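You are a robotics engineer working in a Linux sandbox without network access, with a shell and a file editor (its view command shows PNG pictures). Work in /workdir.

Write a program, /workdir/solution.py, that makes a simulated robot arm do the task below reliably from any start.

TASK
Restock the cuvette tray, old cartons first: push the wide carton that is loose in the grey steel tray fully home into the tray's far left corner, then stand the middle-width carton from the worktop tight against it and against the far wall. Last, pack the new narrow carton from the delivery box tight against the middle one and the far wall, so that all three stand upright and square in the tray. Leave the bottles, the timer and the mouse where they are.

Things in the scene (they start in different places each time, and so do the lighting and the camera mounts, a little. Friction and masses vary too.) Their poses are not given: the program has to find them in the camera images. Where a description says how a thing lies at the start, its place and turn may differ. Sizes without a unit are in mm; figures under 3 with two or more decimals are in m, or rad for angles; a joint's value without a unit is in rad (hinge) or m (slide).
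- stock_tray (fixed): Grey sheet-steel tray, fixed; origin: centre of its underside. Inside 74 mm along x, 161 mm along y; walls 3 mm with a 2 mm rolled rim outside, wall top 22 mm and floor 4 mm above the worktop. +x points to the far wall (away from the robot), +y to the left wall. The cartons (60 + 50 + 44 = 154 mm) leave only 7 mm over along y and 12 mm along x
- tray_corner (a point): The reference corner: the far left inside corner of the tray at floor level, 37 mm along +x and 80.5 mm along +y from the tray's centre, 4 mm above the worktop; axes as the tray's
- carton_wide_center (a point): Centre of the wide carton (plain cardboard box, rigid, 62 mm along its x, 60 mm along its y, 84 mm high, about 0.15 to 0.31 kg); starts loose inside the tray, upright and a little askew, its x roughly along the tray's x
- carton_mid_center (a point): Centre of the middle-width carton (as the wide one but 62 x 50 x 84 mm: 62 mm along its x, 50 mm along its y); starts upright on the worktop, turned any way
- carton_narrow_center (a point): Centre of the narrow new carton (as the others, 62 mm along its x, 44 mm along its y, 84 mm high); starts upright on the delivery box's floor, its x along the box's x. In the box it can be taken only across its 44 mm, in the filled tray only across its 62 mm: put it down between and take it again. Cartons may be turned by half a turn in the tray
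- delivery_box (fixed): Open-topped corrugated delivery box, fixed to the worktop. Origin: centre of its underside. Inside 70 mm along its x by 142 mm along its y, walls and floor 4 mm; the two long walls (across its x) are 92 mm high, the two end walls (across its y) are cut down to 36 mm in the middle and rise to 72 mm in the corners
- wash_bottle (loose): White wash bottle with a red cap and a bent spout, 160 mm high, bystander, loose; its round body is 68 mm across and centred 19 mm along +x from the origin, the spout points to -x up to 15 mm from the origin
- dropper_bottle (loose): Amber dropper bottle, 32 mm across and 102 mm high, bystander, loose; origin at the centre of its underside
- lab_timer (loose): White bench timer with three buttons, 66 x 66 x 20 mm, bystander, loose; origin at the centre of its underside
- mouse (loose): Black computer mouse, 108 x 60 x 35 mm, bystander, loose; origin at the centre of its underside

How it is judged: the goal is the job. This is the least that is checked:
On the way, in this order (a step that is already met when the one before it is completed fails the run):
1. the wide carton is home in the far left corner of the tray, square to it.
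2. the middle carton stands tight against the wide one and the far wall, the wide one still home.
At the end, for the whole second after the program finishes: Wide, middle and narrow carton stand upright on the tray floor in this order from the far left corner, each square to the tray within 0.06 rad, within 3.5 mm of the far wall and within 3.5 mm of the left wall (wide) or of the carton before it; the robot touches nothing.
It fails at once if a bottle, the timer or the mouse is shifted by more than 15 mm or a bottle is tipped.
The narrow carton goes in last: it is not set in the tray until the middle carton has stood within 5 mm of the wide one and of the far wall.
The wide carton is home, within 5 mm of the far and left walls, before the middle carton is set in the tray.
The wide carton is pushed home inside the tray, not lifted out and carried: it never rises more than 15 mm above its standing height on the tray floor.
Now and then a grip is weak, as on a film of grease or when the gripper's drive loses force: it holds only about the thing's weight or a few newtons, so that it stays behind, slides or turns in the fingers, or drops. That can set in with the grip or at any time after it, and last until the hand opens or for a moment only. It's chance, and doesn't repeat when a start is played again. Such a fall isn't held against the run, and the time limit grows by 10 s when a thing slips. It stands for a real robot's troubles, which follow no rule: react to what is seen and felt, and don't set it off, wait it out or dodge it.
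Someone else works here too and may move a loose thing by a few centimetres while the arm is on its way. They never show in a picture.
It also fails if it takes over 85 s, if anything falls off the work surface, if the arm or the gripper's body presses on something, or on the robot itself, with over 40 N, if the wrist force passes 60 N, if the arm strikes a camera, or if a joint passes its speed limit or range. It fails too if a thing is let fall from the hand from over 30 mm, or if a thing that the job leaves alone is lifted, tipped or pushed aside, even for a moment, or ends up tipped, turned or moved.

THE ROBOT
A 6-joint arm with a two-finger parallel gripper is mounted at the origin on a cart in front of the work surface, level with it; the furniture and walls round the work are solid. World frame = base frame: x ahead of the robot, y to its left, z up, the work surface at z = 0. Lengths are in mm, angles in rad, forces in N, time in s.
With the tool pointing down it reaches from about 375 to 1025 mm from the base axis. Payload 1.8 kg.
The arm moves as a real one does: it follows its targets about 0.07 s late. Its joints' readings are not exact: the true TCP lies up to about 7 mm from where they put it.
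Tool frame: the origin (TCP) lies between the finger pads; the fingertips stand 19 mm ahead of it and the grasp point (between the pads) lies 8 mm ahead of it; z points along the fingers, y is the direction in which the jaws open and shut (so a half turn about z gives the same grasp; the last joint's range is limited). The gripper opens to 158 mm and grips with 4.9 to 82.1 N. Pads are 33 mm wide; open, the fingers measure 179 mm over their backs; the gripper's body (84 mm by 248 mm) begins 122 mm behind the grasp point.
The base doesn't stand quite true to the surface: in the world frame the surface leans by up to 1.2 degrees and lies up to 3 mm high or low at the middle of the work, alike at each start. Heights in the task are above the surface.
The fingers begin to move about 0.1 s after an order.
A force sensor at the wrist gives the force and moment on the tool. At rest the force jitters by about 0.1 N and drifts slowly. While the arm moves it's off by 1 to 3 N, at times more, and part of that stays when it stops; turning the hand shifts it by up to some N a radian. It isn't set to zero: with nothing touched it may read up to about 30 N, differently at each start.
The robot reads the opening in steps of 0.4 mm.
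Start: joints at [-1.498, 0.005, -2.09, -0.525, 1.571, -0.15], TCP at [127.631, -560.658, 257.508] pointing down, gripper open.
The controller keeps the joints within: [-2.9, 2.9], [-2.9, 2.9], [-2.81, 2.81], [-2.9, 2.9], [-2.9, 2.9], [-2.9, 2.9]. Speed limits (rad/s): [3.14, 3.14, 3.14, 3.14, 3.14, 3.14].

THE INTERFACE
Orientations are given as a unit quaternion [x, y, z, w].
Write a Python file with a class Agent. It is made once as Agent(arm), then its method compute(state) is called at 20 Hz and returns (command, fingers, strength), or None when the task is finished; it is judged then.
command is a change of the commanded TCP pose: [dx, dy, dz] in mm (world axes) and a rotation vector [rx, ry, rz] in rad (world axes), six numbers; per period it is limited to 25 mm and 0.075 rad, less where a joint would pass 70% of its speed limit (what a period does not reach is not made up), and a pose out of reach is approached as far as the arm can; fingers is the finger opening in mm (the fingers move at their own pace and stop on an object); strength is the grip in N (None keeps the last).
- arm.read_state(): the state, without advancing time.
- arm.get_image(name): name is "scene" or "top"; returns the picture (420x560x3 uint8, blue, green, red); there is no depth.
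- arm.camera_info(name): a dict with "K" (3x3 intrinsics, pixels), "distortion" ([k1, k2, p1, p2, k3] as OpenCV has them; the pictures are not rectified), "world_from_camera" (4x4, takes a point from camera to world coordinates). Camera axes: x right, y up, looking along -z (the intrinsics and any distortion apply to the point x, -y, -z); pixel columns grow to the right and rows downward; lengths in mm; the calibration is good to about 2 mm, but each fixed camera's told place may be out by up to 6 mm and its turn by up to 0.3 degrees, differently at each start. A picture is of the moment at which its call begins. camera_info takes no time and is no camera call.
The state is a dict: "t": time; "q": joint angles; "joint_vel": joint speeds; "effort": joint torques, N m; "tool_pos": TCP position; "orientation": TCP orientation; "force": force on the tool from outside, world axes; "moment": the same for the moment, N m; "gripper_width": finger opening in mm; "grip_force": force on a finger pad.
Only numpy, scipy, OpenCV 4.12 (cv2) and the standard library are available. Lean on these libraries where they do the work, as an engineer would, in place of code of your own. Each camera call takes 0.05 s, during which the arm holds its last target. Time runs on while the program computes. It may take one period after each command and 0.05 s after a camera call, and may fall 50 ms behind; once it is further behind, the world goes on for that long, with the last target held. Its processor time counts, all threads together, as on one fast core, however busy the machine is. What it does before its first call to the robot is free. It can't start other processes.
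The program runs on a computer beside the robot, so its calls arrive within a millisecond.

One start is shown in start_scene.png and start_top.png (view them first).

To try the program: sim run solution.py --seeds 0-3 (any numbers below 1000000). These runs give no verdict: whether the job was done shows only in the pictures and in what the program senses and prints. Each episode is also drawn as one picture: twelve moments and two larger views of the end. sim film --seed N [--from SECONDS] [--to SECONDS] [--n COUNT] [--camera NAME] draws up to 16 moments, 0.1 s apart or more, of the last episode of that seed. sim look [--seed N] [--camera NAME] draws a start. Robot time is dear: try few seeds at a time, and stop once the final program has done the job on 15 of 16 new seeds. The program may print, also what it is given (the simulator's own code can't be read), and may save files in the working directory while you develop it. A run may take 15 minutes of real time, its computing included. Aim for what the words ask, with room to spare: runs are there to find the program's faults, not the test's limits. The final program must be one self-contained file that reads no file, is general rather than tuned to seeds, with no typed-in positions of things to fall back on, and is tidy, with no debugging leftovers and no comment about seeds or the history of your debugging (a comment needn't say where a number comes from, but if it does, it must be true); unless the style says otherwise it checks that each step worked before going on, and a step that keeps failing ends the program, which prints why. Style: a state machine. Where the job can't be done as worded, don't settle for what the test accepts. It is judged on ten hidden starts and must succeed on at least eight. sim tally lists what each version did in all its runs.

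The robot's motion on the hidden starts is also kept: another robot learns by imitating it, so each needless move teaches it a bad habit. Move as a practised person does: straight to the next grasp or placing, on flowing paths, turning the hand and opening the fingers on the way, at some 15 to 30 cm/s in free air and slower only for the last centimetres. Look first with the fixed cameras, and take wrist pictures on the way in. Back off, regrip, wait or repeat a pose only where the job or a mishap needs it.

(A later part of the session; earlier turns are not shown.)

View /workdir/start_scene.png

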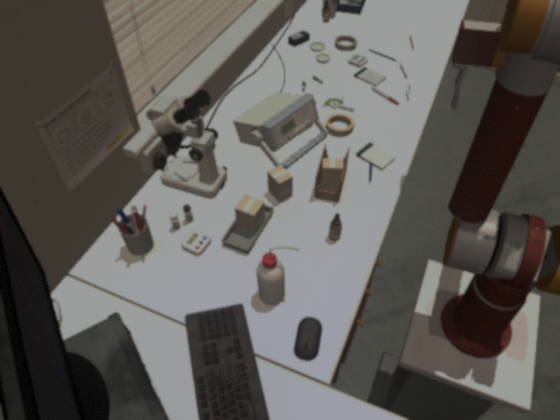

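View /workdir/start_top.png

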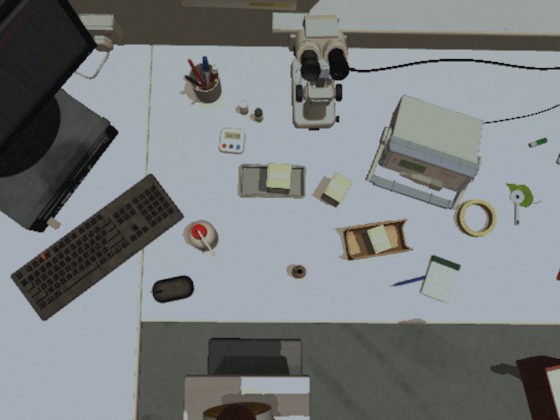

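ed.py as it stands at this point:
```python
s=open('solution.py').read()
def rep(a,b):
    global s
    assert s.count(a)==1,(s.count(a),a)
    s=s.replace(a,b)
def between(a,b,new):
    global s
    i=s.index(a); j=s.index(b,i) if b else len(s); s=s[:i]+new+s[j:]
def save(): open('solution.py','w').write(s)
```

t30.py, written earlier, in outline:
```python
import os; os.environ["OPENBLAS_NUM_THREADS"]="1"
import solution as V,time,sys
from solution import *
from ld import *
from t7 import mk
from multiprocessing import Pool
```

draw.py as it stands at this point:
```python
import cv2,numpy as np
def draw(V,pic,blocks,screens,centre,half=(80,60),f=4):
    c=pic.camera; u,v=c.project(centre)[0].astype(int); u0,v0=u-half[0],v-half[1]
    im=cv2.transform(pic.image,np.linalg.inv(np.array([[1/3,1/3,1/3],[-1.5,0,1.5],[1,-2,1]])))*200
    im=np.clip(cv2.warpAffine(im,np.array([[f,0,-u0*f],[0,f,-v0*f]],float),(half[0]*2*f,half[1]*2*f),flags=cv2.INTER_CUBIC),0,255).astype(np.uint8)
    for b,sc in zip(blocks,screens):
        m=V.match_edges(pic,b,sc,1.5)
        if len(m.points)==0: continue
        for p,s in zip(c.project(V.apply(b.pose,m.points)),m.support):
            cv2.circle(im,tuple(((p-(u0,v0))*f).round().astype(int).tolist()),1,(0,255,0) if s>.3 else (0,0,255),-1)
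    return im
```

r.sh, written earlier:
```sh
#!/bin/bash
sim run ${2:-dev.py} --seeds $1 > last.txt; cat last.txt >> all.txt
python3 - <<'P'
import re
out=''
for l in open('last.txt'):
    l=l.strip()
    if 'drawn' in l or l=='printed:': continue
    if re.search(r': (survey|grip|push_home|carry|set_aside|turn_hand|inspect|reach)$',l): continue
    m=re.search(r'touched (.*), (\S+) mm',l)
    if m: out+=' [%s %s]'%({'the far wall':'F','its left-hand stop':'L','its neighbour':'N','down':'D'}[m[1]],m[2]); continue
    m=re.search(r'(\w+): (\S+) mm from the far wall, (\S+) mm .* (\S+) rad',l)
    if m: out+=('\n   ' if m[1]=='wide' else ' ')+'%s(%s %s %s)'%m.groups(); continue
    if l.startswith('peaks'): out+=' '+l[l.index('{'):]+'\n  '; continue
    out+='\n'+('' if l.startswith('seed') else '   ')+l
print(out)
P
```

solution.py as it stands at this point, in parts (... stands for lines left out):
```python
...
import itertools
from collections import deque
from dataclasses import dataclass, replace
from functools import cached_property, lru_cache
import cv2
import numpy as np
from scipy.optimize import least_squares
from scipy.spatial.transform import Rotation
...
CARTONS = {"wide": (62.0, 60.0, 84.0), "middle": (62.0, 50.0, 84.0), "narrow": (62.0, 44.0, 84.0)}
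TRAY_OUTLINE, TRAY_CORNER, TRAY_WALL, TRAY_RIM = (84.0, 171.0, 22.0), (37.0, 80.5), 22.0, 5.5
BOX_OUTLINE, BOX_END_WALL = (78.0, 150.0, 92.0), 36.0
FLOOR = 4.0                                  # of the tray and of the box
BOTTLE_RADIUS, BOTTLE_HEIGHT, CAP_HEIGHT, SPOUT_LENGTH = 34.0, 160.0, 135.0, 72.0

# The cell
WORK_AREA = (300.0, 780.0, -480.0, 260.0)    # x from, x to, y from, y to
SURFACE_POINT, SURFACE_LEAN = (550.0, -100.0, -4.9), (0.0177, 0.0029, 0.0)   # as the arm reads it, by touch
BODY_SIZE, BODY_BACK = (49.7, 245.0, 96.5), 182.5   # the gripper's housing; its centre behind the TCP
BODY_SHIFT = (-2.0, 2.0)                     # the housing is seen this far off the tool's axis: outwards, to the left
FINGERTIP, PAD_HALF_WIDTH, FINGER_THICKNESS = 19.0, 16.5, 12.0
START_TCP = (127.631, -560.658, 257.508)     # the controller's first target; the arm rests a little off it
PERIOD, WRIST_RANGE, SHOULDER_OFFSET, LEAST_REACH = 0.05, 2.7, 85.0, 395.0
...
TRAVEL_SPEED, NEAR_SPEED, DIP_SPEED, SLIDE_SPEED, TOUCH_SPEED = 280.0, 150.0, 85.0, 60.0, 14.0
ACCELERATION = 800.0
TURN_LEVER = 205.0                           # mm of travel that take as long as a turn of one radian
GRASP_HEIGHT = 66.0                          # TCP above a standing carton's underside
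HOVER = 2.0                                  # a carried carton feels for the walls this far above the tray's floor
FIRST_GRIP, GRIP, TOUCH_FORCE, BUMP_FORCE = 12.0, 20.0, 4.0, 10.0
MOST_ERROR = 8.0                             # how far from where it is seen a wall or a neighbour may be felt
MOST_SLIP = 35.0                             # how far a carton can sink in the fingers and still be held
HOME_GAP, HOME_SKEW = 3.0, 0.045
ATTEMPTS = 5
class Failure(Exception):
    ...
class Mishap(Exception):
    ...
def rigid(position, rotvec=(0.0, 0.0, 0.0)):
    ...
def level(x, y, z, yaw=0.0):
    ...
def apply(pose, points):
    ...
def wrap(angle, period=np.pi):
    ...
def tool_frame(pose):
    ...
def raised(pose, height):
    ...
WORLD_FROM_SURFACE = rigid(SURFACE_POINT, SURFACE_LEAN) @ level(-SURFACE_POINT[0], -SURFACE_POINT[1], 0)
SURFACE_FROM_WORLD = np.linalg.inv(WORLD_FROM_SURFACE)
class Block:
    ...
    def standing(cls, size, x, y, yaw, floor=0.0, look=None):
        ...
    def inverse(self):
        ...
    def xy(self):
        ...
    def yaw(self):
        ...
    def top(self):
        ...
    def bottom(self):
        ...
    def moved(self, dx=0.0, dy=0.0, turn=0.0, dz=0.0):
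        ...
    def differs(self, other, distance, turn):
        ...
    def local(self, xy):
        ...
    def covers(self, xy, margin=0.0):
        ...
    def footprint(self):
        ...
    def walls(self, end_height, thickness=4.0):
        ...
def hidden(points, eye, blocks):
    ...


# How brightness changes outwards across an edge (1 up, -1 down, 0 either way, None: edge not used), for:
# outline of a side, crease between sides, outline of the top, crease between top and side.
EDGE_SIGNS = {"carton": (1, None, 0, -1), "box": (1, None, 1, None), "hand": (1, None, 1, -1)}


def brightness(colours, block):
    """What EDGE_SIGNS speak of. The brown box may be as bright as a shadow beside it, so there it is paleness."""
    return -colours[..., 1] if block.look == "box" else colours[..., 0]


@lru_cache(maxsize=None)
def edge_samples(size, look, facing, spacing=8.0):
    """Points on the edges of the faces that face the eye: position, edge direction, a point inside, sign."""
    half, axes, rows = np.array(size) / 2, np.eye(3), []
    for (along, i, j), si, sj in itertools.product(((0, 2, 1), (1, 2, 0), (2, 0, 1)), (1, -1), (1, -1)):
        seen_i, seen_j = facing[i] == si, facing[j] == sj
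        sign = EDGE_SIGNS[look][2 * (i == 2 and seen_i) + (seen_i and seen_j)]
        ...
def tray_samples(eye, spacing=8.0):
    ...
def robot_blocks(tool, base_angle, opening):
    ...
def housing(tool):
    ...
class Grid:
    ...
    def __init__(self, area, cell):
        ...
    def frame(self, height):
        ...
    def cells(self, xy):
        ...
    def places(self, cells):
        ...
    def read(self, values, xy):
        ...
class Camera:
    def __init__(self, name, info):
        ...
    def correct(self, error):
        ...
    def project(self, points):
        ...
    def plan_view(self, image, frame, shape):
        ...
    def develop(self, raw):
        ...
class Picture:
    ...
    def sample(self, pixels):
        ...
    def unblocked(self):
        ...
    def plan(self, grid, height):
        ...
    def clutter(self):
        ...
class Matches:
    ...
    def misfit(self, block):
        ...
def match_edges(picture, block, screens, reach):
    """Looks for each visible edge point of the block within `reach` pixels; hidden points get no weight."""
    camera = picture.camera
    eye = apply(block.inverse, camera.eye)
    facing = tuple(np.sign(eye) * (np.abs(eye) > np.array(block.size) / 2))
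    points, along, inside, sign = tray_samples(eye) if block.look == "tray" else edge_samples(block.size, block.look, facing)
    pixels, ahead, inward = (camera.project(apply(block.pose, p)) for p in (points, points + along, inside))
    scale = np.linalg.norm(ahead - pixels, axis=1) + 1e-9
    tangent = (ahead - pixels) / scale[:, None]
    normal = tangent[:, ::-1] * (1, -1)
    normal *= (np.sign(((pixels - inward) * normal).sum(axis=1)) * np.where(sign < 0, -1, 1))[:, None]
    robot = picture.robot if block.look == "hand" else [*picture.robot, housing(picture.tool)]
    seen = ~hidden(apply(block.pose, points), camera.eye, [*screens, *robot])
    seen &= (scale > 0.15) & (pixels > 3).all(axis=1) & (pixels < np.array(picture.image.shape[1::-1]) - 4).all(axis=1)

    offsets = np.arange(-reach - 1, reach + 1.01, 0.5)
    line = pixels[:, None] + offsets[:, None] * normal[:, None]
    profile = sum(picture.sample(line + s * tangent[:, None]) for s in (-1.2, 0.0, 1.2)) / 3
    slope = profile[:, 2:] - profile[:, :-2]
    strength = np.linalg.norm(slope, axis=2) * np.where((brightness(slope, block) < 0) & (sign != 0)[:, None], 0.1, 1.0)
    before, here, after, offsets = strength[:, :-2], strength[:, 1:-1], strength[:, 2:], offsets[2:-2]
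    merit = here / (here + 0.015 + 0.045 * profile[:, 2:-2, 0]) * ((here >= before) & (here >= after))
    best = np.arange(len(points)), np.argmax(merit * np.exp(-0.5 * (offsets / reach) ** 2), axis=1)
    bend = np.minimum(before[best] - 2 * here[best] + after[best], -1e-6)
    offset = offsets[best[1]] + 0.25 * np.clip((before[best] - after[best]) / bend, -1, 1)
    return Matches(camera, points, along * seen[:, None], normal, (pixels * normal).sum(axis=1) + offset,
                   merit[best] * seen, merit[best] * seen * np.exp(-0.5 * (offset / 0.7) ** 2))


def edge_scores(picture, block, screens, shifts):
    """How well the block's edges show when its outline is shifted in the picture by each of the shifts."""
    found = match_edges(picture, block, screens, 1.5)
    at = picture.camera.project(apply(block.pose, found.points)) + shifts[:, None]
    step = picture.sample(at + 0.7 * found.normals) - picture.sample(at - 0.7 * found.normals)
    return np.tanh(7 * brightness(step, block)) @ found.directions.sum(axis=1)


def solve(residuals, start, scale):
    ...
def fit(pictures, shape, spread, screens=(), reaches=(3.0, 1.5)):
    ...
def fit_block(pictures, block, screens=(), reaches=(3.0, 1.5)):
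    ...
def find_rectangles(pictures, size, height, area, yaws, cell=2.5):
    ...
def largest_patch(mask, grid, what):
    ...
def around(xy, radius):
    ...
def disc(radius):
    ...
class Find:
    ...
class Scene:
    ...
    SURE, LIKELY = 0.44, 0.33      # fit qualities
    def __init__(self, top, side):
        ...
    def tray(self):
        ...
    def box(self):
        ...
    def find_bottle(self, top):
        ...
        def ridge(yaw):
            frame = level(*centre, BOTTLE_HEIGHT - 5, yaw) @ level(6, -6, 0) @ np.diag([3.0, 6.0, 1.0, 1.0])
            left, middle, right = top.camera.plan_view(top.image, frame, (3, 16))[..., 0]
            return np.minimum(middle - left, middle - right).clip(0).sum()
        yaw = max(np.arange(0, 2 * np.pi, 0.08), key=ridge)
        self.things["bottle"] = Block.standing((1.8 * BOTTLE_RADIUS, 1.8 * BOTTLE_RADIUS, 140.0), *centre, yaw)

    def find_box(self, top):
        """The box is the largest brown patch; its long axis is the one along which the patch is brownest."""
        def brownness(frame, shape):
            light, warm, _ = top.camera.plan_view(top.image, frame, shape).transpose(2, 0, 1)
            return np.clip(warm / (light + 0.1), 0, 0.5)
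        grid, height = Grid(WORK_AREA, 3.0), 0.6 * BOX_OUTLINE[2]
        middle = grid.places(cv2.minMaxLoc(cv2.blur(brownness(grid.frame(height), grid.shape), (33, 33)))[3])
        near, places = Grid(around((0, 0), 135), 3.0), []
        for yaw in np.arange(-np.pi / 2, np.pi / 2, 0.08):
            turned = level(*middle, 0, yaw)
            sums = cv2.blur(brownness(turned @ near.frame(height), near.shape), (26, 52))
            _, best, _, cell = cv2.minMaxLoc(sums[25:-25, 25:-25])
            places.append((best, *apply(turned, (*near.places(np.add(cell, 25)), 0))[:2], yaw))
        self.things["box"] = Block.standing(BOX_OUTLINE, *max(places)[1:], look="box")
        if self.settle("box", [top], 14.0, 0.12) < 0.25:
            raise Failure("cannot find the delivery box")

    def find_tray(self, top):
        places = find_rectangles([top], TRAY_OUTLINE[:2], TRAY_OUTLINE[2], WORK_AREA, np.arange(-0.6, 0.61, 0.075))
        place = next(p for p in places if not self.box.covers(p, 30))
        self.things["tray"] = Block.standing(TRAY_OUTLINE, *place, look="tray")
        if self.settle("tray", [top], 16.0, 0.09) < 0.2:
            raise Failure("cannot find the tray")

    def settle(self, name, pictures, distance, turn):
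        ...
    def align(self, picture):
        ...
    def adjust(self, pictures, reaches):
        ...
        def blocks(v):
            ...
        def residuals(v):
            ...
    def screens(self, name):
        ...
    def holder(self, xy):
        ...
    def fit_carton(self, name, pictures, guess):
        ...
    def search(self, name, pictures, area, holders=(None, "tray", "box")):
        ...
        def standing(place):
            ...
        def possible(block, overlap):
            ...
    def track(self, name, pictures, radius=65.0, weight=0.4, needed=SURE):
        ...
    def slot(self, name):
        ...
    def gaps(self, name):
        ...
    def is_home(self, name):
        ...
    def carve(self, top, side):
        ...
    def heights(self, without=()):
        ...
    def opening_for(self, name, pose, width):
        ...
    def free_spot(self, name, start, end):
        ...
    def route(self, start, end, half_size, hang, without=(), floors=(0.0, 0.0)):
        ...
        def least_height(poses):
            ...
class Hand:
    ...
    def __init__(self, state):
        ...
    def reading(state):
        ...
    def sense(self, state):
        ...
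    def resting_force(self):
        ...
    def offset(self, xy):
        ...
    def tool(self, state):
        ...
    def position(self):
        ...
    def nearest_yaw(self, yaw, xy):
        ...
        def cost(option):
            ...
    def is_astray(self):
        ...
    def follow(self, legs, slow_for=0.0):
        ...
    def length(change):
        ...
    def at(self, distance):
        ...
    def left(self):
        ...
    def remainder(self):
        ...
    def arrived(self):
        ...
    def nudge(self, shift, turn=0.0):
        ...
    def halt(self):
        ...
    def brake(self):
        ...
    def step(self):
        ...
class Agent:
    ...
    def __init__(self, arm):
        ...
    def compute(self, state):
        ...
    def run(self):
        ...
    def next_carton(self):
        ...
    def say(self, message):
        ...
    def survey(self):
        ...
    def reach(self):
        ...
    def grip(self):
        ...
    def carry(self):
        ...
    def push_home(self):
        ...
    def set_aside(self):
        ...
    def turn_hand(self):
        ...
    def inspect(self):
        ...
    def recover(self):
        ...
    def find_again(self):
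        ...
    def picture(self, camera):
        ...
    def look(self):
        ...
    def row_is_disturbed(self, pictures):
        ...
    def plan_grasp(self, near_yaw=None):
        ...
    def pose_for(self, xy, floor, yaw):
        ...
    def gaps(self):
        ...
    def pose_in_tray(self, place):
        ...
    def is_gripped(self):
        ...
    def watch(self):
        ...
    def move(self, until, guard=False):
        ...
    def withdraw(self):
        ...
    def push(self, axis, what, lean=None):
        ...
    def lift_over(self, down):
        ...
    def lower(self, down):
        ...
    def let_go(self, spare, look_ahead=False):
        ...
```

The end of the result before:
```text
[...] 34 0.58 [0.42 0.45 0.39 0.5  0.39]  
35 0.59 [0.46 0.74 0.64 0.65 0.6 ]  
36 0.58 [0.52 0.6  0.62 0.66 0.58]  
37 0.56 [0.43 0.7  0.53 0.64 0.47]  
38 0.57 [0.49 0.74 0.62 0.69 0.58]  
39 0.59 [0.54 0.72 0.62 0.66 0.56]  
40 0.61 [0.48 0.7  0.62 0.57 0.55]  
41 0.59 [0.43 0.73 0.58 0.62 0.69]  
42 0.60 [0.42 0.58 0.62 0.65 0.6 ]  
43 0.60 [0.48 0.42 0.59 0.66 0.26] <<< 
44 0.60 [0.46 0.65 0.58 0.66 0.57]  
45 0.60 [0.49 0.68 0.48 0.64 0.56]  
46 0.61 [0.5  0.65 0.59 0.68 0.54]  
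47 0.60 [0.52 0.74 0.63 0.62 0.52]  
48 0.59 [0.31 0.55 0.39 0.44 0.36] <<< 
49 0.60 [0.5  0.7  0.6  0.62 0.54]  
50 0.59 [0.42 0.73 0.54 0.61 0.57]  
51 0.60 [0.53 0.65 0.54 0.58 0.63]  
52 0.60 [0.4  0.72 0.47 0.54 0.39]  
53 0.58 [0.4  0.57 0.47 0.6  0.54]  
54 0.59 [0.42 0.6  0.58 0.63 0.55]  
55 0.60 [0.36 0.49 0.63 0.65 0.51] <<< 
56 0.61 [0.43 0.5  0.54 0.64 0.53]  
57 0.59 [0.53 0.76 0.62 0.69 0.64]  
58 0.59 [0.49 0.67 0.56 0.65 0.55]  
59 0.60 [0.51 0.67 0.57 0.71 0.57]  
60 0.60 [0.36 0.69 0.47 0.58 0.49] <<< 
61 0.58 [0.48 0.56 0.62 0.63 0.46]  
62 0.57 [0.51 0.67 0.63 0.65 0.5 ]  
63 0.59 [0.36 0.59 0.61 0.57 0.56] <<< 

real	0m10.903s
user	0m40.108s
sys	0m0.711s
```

```bash
cd /workdir && cat > e35.py <<'E'
from ed import *
between("def brightness(","@lru_cache",'''def brownness(colours):
    return np.clip(colours[..., 1] / (colours[..., 0] + 0.1), 0, 0.4)


def brightness(colours, block):
    """What EDGE_SIGNS speak of. The brown box may be as bright as a shadow beside it, so there it is paleness."""
    return -brownness(colours) if block.look == "box" else colours[..., 0]


''')
rep("""    strength = np.linalg.norm(slope, axis=2) * np.where((brightness(slope, block) < 0) & (sign != 0)[:, None], 0.1, 1.0)
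""","""    wrong_way = (brightness(profile[:, 2:], block) <= brightness(profile[:, :-2], block)) & (sign != 0)[:, None]
    strength = np.linalg.norm(slope, axis=2) * np.where(wrong_way, 0.1, 1.0)
""")
rep("""    step = picture.sample(at + 0.7 * found.normals) - picture.sample(at - 0.7 * found.normals)
    return np.tanh(7 * brightness(step, block)) @""","""    bright, dark = (brightness(picture.sample(at + s * found.normals), block) for s in (0.7, -0.7))
    return np.tanh(7 * (bright - dark)) @""")
rep("""        def brownness(frame, shape):
            light, warm, _ = top.camera.plan_view(top.image, frame, shape).transpose(2, 0, 1)
            return np.clip(warm / (light + 0.1), 0, 0.5)
        grid, height = Grid(WORK_AREA, 3.0), 0.6 * BOX_OUTLINE[2]
        middle = grid.places(cv2.minMaxLoc(cv2.blur(brownness(grid.frame(height), grid.shape), (33, 33)))[3])
""","""        grid, height = Grid(WORK_AREA, 3.0), 0.6 * BOX_OUTLINE[2]
        middle = grid.places(cv2.minMaxLoc(cv2.blur(brownness(top.plan(grid, height)), (33, 33)))[3])
""")
rep("cv2.blur(brownness(turned @ near.frame(height), near.shape), (26, 52))","cv2.blur(brownness(top.camera.plan_view(top.image, turned @ near.frame(height), near.shape)), (26, 52))")
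save()
E
python3 e35.py; python3 t30.py 0 64 | awk '{printf "%s%s", $0, (NR%3?"\t|":"\n")}'
```

```text
0 0.60 [0.52 0.73 0.6  0.5  0.52]  	|1 0.59 [0.37 0.51 0.56 0.64 0.43]  	|2 0.60 [0.42 0.7  0.6  0.62 0.46]  
3 0.57 [0.51 0.75 0.57 0.62 0.6 ]  	|4 0.59 [0.5  0.72 0.6  0.7  0.52]  	|5 0.55 [0.59 0.69 0.66 0.69 0.6 ]  
6 0.55 [0.46 0.7  0.63 0.64 0.57]  	|7 0.57 [0.53 0.69 0.57 0.63 0.62]  	|8 0.04 [0.   0.21 0.   0.   0.  ] <<< cannot find the delivery box
9 0.63 [0.42 0.64 0.58 0.63 0.59]  	|10 0.59 [0.37 0.52 0.54 0.58 0.51]  	|11 0.53 [0.46 0.73 0.48 0.56 0.53]  
12 0.59 [0.54 0.71 0.61 0.67 0.62]  	|13 0.59 [0.47 0.74 0.57 0.62 0.55]  	|14 0.58 [0.46 0.48 0.5  0.63 0.53]  
15 0.60 [0.56 0.63 0.65 0.61 0.58]  	|16 0.59 [0.42 0.73 0.66 0.65 0.6 ]  	|17 0.56 [0.39 0.66 0.61 0.62 0.5 ]  
18 0.58 [0.53 0.68 0.58 0.63 0.54]  	|19 0.55 [0.48 0.71 0.6  0.58 0.56]  	|20 0.54 [0.44 0.69 0.44 0.53 0.5 ]  
21 0.55 [0.43 0.7  0.64 0.67 0.57]  	|22 0.55 [0.52 0.73 0.6  0.66 0.71]  	|23 0.54 [0.46 0.73 0.48 0.54 0.55]  
24 0.57 [0.52 0.72 0.62 0.54 0.57]  	|25 0.57 [0.49 0.63 0.54 0.59 0.47]  	|26 0.56 [0.54 0.71 0.61 0.65 0.55]  
27 0.58 [0.4  0.63 0.62 0.67 0.61]  	|28 0.58 [0.43 0.69 0.61 0.61 0.58]  	|29 0.58 [0.52 0.72 0.6  0.59 0.61]  
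30 0.56 [0.36 0.63 0.57 0.59 0.54] <<< 	|31 0.62 [0.38 0.62 0.59 0.62 0.59]  	|32 0.59 [0.52 0.73 0.67 0.58 0.53]  
33 0.58 [0.47 0.72 0.62 0.67 0.61]  	|34 0.56 [0.42 0.64 0.57 0.56 0.62]  	|35 0.59 [0.46 0.74 0.65 0.65 0.6 ]  
36 0.56 [0.52 0.71 0.62 0.65 0.58]  	|37 0.53 [0.43 0.7  0.53 0.64 0.47]  	|38 0.56 [0.49 0.74 0.62 0.69 0.58]  
39 0.57 [0.5  0.74 0.62 0.66 0.55]  	|40 0.60 [0.48 0.71 0.63 0.57 0.55]  	|41 0.56 [0.44 0.73 0.57 0.62 0.69]  
42 0.60 [0.42 0.68 0.62 0.65 0.61]  	|43 0.61 [0.47 0.7  0.57 0.66 0.67]  	|44 0.57 [0.47 0.65 0.58 0.66 0.57]  
45 0.56 [0.49 0.68 0.47 0.64 0.56]  	|46 0.61 [0.51 0.71 0.58 0.68 0.61]  	|47 0.61 [0.53 0.74 0.64 0.62 0.52]  
48 0.58 [0.41 0.7  0.59 0.62 0.54]  	|49 0.60 [0.51 0.74 0.59 0.62 0.54]  	|50 0.59 [0.43 0.73 0.54 0.61 0.57]  
51 0.03 [0.   0.12 0.   0.   0.  ] <<< cannot find the delivery box	|52 0.57 [0.4  0.72 0.47 0.54 0.39]  	|53 0.58 [0.4  0.58 0.45 0.6  0.52]  
54 0.59 [0.42 0.68 0.57 0.63 0.55]  	|55 0.57 [0.36 0.55 0.63 0.64 0.51] <<< 	|56 0.59 [0.42 0.7  0.53 0.64 0.53]  
57 0.59 [0.53 0.76 0.62 0.69 0.64]  	|58 0.57 [0.49 0.67 0.56 0.65 0.55]  	|59 0.57 [0.51 0.72 0.58 0.71 0.57]  
60 0.60 [0.36 0.7  0.48 0.58 0.5 ]  	|61 0.60 [0.48 0.75 0.62 0.63 0.5 ]  	|62 0.59 [0.5  0.71 0.63 0.65 0.52]  
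63 0.61 [0.36 0.62 0.61 0.57 0.56] <<< 	|
```

```bash
cd /workdir && cat > t32.py <<'E'
from t30 import *
def one(s):
    pics=mk(load(s)); w=Scene.__new__(Scene); w.things={}; w.find_bottle(pics[0]); keep=[]
    st=w.settle
    def spy(*a): keep.append(w.box); q=st(*a); keep.append(q); return 1
    w.settle=spy; w.find_box(pics[0])
    return np.r_[s,w.box.local(keep[0].xy),wrap(keep[0].yaw-w.box.yaw),keep[1]]
R=np.array(Pool(4).map(one,range(64))); print(R[:,1:].mean(0),R[:,1:].std(0)); print(R[(abs(R[:,1:3]).max(1)>9)|(abs(R[:,3])>.07)|(R[:,4]<.45)])
E
python3 t32.py
```

```text
[1.44 6.03 0.01 0.59] [2.17 2.22 0.04 0.1 ]
[[ 5.    5.26  9.3  -0.02  0.57]
 [ 8.   -6.02  4.63  0.01  0.17]
 [14.    4.54  6.61  0.07  0.58]
 [16.    1.03  4.05  0.05  0.32]
 [34.   -0.72  1.09  0.02  0.39]
 [36.   -1.21  5.27  0.02  0.38]
 [41.    1.45 11.21 -0.14  0.65]
 [49.    1.58  9.34 -0.01  0.64]
 [51.   -7.25 -0.52  0.14  0.2 ]
 [61.    3.    9.06  0.01  0.67]
 [63.    1.08  5.39  0.01  0.43]]
```

```bash
cd /workdir && cat > e36.py <<'E'
from ed import *
between("    def find_box(self","    def find_tray(self",'''    def find_box(self, top):
        """The box is the largest brown patch; its pose is that of the rectangle which stands out the most."""
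        grid, height = Grid(WORK_AREA, 3.0), 0.4 * BOX_OUTLINE[2]
        middle = grid.places(cv2.minMaxLoc(cv2.blur(brownness(top.plan(grid, height)), (33, 33)))[3])
        near, margin, places = Grid(around((0, 0), 150), 3.0), 32, []
        for yaw in np.arange(-np.pi / 2, np.pi / 2, 0.06):
            turned = level(*middle, 0, yaw)
            brown = brownness(top.camera.plan_view(top.image, turned @ near.frame(height), near.shape))
            contrast = cv2.blur(brown, (27, 53)) - cv2.blur(brown, (35, 61))
            _, best, _, cell = cv2.minMaxLoc(contrast[margin:-margin, margin:-margin])
            places.append((best, *apply(turned, (*near.places(np.add(cell, margin)), 0))[:2], yaw))
        self.things["box"] = Block.standing(BOX_OUTLINE, *max(places)[1:], look="box")
        if self.settle("box", [top], 14.0, 0.12) < 0.25:
            raise Failure("cannot find the delivery box")

''')
save()
E
python3 e36.py; python3 t32.py;  python3 t30.py 0 64 | awk '{printf "%s%s", $0, (NR%3?"\t|":"\n")}'
```

```text
[0.88 1.28 0.   0.58] [4.09 2.31 0.03 0.13]
[[14.   12.35  1.01 -0.01  0.57]
 [16.    2.35 -3.15  0.01  0.3 ]
 [34.   12.97 -0.73  0.11  0.31]
 [36.   -3.79  0.54  0.04  0.32]
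 [41.   -4.4  12.98 -0.06  0.  ]
 [43.   17.13  0.11 -0.02  0.66]
 [48.   10.06  0.53  0.02  0.67]
 [51.   -1.66  7.41  0.09  0.  ]]
0 0.60 [0.52 0.73 0.61 0.51 0.52]  	|1 0.62 [0.36 0.5  0.56 0.63 0.43]  	|2 0.58 [0.42 0.71 0.6  0.62 0.46]  
3 0.56 [0.51 0.75 0.57 0.62 0.6 ]  	|4 0.58 [0.49 0.73 0.6  0.7  0.52]  	|5 0.56 [0.59 0.69 0.66 0.69 0.6 ]  
6 0.55 [0.46 0.71 0.63 0.64 0.57]  	|7 0.58 [0.53 0.69 0.57 0.65 0.62]  	|8 0.57 [0.5  0.75 0.6  0.63 0.54]  
9 0.57 [0.41 0.64 0.59 0.63 0.57]  	|10 0.57 [0.37 0.53 0.54 0.58 0.51]  	|11 0.54 [0.46 0.73 0.48 0.56 0.53]  
12 0.60 [0.54 0.72 0.61 0.67 0.61]  	|13 0.58 [0.47 0.74 0.57 0.62 0.55]  	|14 0.58 [0.46 0.48 0.5  0.63 0.53]  
15 0.59 [0.56 0.63 0.64 0.6  0.58]  	|16 0.58 [0.43 0.73 0.66 0.65 0.6 ]  	|17 0.50 [0.38 0.65 0.61 0.62 0.5 ]  
18 0.56 [0.52 0.67 0.58 0.63 0.54]  	|19 0.56 [0.48 0.71 0.6  0.58 0.55]  	|20 0.57 [0.43 0.69 0.44 0.53 0.5 ]  
21 0.57 [0.43 0.7  0.64 0.67 0.57]  	|22 0.56 [0.52 0.72 0.6  0.66 0.71]  	|23 0.57 [0.46 0.73 0.48 0.55 0.55]  
24 0.59 [0.52 0.71 0.62 0.54 0.57]  	|25 0.57 [0.49 0.63 0.55 0.59 0.47]  	|26 0.58 [0.53 0.71 0.61 0.65 0.56]  
27 0.58 [0.4  0.63 0.62 0.67 0.62]  	|28 0.56 [0.43 0.69 0.61 0.61 0.58]  	|29 0.59 [0.52 0.72 0.59 0.59 0.61]  
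30 0.58 [0.35 0.65 0.58 0.58 0.54] <<< 	|31 0.59 [0.38 0.65 0.59 0.62 0.6 ]  	|32 0.56 [0.52 0.74 0.66 0.58 0.54]  
33 0.56 [0.47 0.72 0.62 0.67 0.61]  	|34 0.52 [0.42 0.62 0.57 0.57 0.62]  	|35 0.53 [0.45 0.74 0.65 0.65 0.6 ]  
36 0.57 [0.52 0.72 0.62 0.65 0.58]  	|37 0.56 [0.43 0.71 0.53 0.64 0.47]  	|38 0.59 [0.49 0.74 0.62 0.69 0.58]  
39 0.59 [0.5  0.74 0.61 0.66 0.57]  	|40 0.60 [0.49 0.71 0.63 0.57 0.55]  	|41 0.04 [0.   0.44 0.   0.   0.  ] <<< cannot find the delivery box
42 0.59 [0.42 0.69 0.62 0.64 0.61]  	|43 0.59 [0.48 0.71 0.59 0.67 0.68]  	|44 0.57 [0.47 0.64 0.58 0.66 0.57]  
45 0.59 [0.49 0.68 0.48 0.64 0.56]  	|46 0.58 [0.51 0.71 0.58 0.68 0.61]  	|47 0.58 [0.53 0.74 0.63 0.62 0.52]  
48 0.58 [0.41 0.7  0.59 0.62 0.54]  	|49 0.61 [0.5  0.74 0.59 0.62 0.54]  	|50 0.59 [0.43 0.73 0.54 0.61 0.57]  
51 0.03 [0.   0.07 0.   0.   0.  ] <<< cannot find the delivery box	|52 0.56 [0.4  0.72 0.47 0.54 0.39]  	|53 0.56 [0.4  0.6  0.46 0.6  0.54]  
54 0.57 [0.42 0.67 0.58 0.63 0.55]  	|55 0.58 [0.36 0.55 0.63 0.64 0.51] <<< 	|56 0.63 [0.42 0.7  0.54 0.64 0.53]  
57 0.57 [0.53 0.76 0.62 0.69 0.64]  	|58 0.56 [0.47 0.67 0.56 0.65 0.55]  	|59 0.57 [0.51 0.72 0.58 0.71 0.57]  
60 0.57 [0.36 0.7  0.47 0.58 0.5 ] <<< 	|61 0.59 [0.48 0.75 0.63 0.63 0.49]  	|62 0.58 [0.49 0.71 0.63 0.65 0.52]  
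63 0.60 [0.35 0.61 0.61 0.57 0.57] <<< 	|
```

```bash
cd /workdir && cat > t33.py <<'E'
from t30 import *
from draw import draw
out=[]
for s in eval(sys.argv[1]):
    pics=mk(load(s)); w=Scene.__new__(Scene); w.things={}; w.find_bottle(pics[0]); keep=[]
    st=w.settle
    def spy(*a): keep.append(w.box); q=st(*a); keep.append(q); return 1
    w.settle=spy; w.find_box(pics[0]); c=keep[0].pose[:3,3]
    a=draw(V,pics[0],[keep[0]],[[]],c,(48,48),4); b=draw(V,pics[0],[w.box],[w.screens('box')],c,(48,48),4); cv2.putText(a,str(s),(3,20),0,.7,(0,0,255),2)
    out.append(cv2.vconcat([a,b]))
cv2.imwrite('z.png',cv2.hconcat(out))
E
python3 t33.py "(41,51,16,34,43)"
```

View /workdir/z.png

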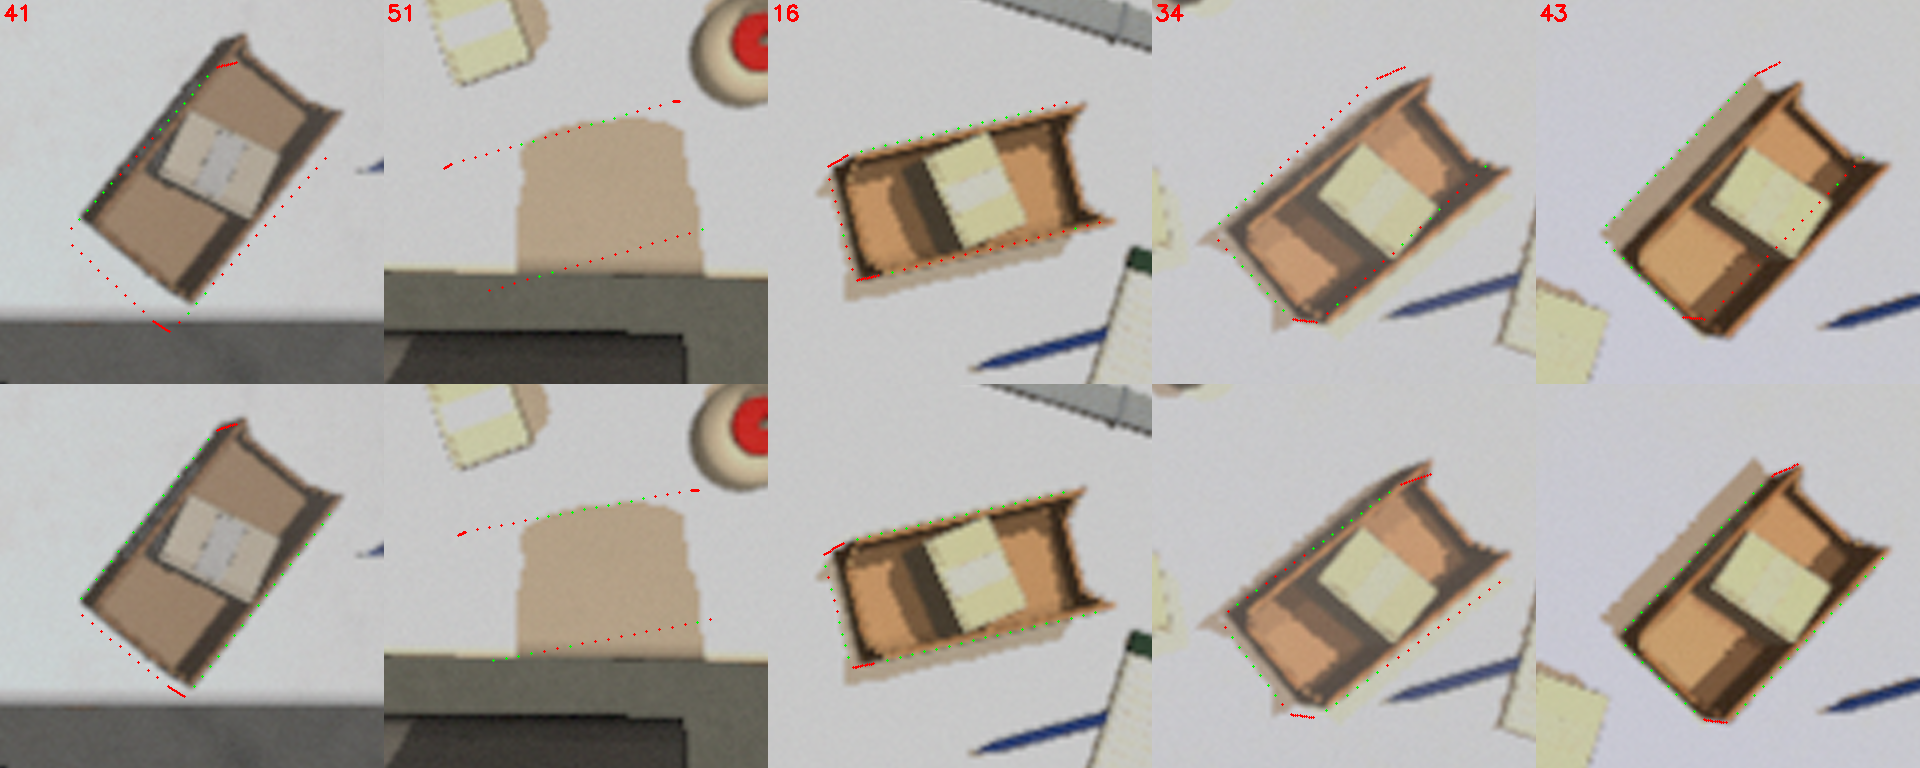

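```bash
cd /workdir && cat > e37.py <<'E'
from ed import *
between("    def find_box(self","    def find_tray(self",'''    def find_box(self, top):
        """The box is the brownest thing there is, and it covers about two hundredths of the work area."""
        grid = Grid(WORK_AREA, 2.0)
        colours = top.plan(grid, 0.6 * BOX_OUTLINE[2])
        brown = brownness(colours) * (colours[..., 2] < 0.5 * colours[..., 0])
        outline = largest_patch(brown > 0.65 * np.percentile(brown, 99), grid, "the delivery box")
        centre, (a, b), angle = cv2.minAreaRect(outline)
        yaw = wrap(np.radians(angle) + (a > b) * np.pi / 2)
        self.things["box"] = Block.standing(BOX_OUTLINE, *centre, yaw, look="box")
        if self.settle("box", [top], 14.0, 0.12) < 0.2:
            raise Failure("cannot find the delivery box")

''')
rep("return np.clip(colours[..., 1] / (colours[..., 0] + 0.1), 0, 0.4)","return colours[..., 1] / (colours[..., 0] + 0.1)")
rep("return -brownness(colours) if","return -0.3 * brownness(colours) if")
rep("WORK_AREA = (300.0,","WORK_AREA = (280.0,")
save()
E
python3 e37.py; python3 t32.py;  python3 t30.py 0 64 | awk '{printf "%s%s", $0, (NR%3?"\t|":"\n")}'
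```

```text
[0.12 1.59 0.   0.59] [1.41 1.88 0.   0.06]
[[35.   -2.28  2.27  0.    0.31]]
0 0.60 [0.52 0.73 0.6  0.51 0.52]  	|1 0.63 [0.36 0.48 0.56 0.64 0.43]  	|2 0.61 [0.42 0.7  0.61 0.62 0.46]  
3 0.57 [0.51 0.75 0.57 0.62 0.6 ]  	|4 0.56 [0.5  0.73 0.6  0.7  0.52]  	|5 0.56 [0.59 0.6  0.66 0.69 0.64]  
6 0.55 [0.46 0.7  0.63 0.64 0.57]  	|7 0.57 [0.53 0.68 0.57 0.63 0.61]  	|8 0.60 [0.5  0.74 0.6  0.63 0.54]  
9 0.60 [0.42 0.61 0.59 0.64 0.58]  	|10 0.59 [0.37 0.51 0.54 0.58 0.51]  	|11 0.56 [0.46 0.73 0.48 0.56 0.53]  
12 0.56 [0.54 0.7  0.61 0.67 0.62]  	|13 0.56 [0.47 0.56 0.57 0.62 0.55]  	|14 0.56 [0.46 0.47 0.5  0.63 0.53]  
15 0.55 [0.56 0.62 0.64 0.61 0.58]  	|16 0.55 [0.42 0.5  0.66 0.66 0.6 ]  	|17 0.54 [0.39 0.52 0.6  0.62 0.48]  
18 0.56 [0.52 0.68 0.59 0.63 0.53]  	|19 0.55 [0.48 0.67 0.59 0.58 0.55]  	|20 0.56 [0.44 0.69 0.44 0.53 0.5 ]  
21 0.56 [0.43 0.69 0.64 0.67 0.56]  	|22 0.54 [0.52 0.73 0.6  0.66 0.71]  	|23 0.55 [0.46 0.73 0.48 0.55 0.55]  
24 0.60 [0.52 0.71 0.62 0.54 0.57]  	|25 0.58 [0.49 0.63 0.54 0.59 0.47]  	|26 0.59 [0.54 0.7  0.61 0.65 0.56]  
27 0.59 [0.39 0.61 0.61 0.67 0.61]  	|28 0.60 [0.43 0.69 0.61 0.61 0.58]  	|29 0.58 [0.52 0.73 0.59 0.59 0.61]  
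30 0.56 [0.35 0.61 0.58 0.59 0.53] <<< 	|31 0.57 [0.38 0.56 0.59 0.63 0.59]  	|32 0.57 [0.52 0.67 0.67 0.58 0.52]  
33 0.57 [0.47 0.72 0.62 0.67 0.61]  	|34 0.56 [0.43 0.62 0.57 0.56 0.62]  	|35 0.56 [0.46 0.74 0.64 0.65 0.6 ]  
36 0.55 [0.51 0.57 0.62 0.66 0.58]  	|37 0.55 [0.43 0.71 0.53 0.64 0.47]  	|38 0.57 [0.49 0.74 0.62 0.69 0.58]  
39 0.56 [0.54 0.74 0.61 0.66 0.56]  	|40 0.61 [0.48 0.71 0.63 0.57 0.55]  	|41 0.61 [0.43 0.74 0.58 0.62 0.69]  
42 0.62 [0.41 0.54 0.62 0.65 0.6 ]  	|43 0.64 [0.47 0.71 0.59 0.67 0.67]  	|44 0.57 [0.46 0.65 0.58 0.66 0.57]  
45 0.57 [0.49 0.68 0.47 0.64 0.55]  	|46 0.60 [0.51 0.7  0.58 0.68 0.61]  	|47 0.60 [0.53 0.74 0.63 0.62 0.52]  
48 0.55 [0.41 0.7  0.59 0.62 0.54]  	|49 0.58 [0.51 0.71 0.6  0.62 0.54]  	|50 0.59 [0.43 0.73 0.54 0.61 0.58]  
51 0.60 [0.53 0.67 0.54 0.58 0.63]  	|52 0.63 [0.4  0.72 0.46 0.54 0.39]  	|53 0.60 [0.4  0.57 0.47 0.6  0.52]  
54 0.60 [0.42 0.59 0.58 0.62 0.55]  	|55 0.62 [0.36 0.49 0.63 0.64 0.51] <<< 	|56 0.60 [0.42 0.7  0.54 0.64 0.53]  
57 0.59 [0.53 0.75 0.62 0.69 0.64]  	|58 0.59 [0.49 0.67 0.56 0.65 0.55]  	|59 0.59 [0.51 0.67 0.57 0.71 0.57]  
60 0.63 [0.36 0.69 0.47 0.58 0.49] <<< 	|61 0.61 [0.48 0.75 0.62 0.64 0.49]  	|62 0.62 [0.5  0.72 0.63 0.66 0.52]  
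63 0.67 [0.35 0.61 0.61 0.57 0.56] <<< 	|
```

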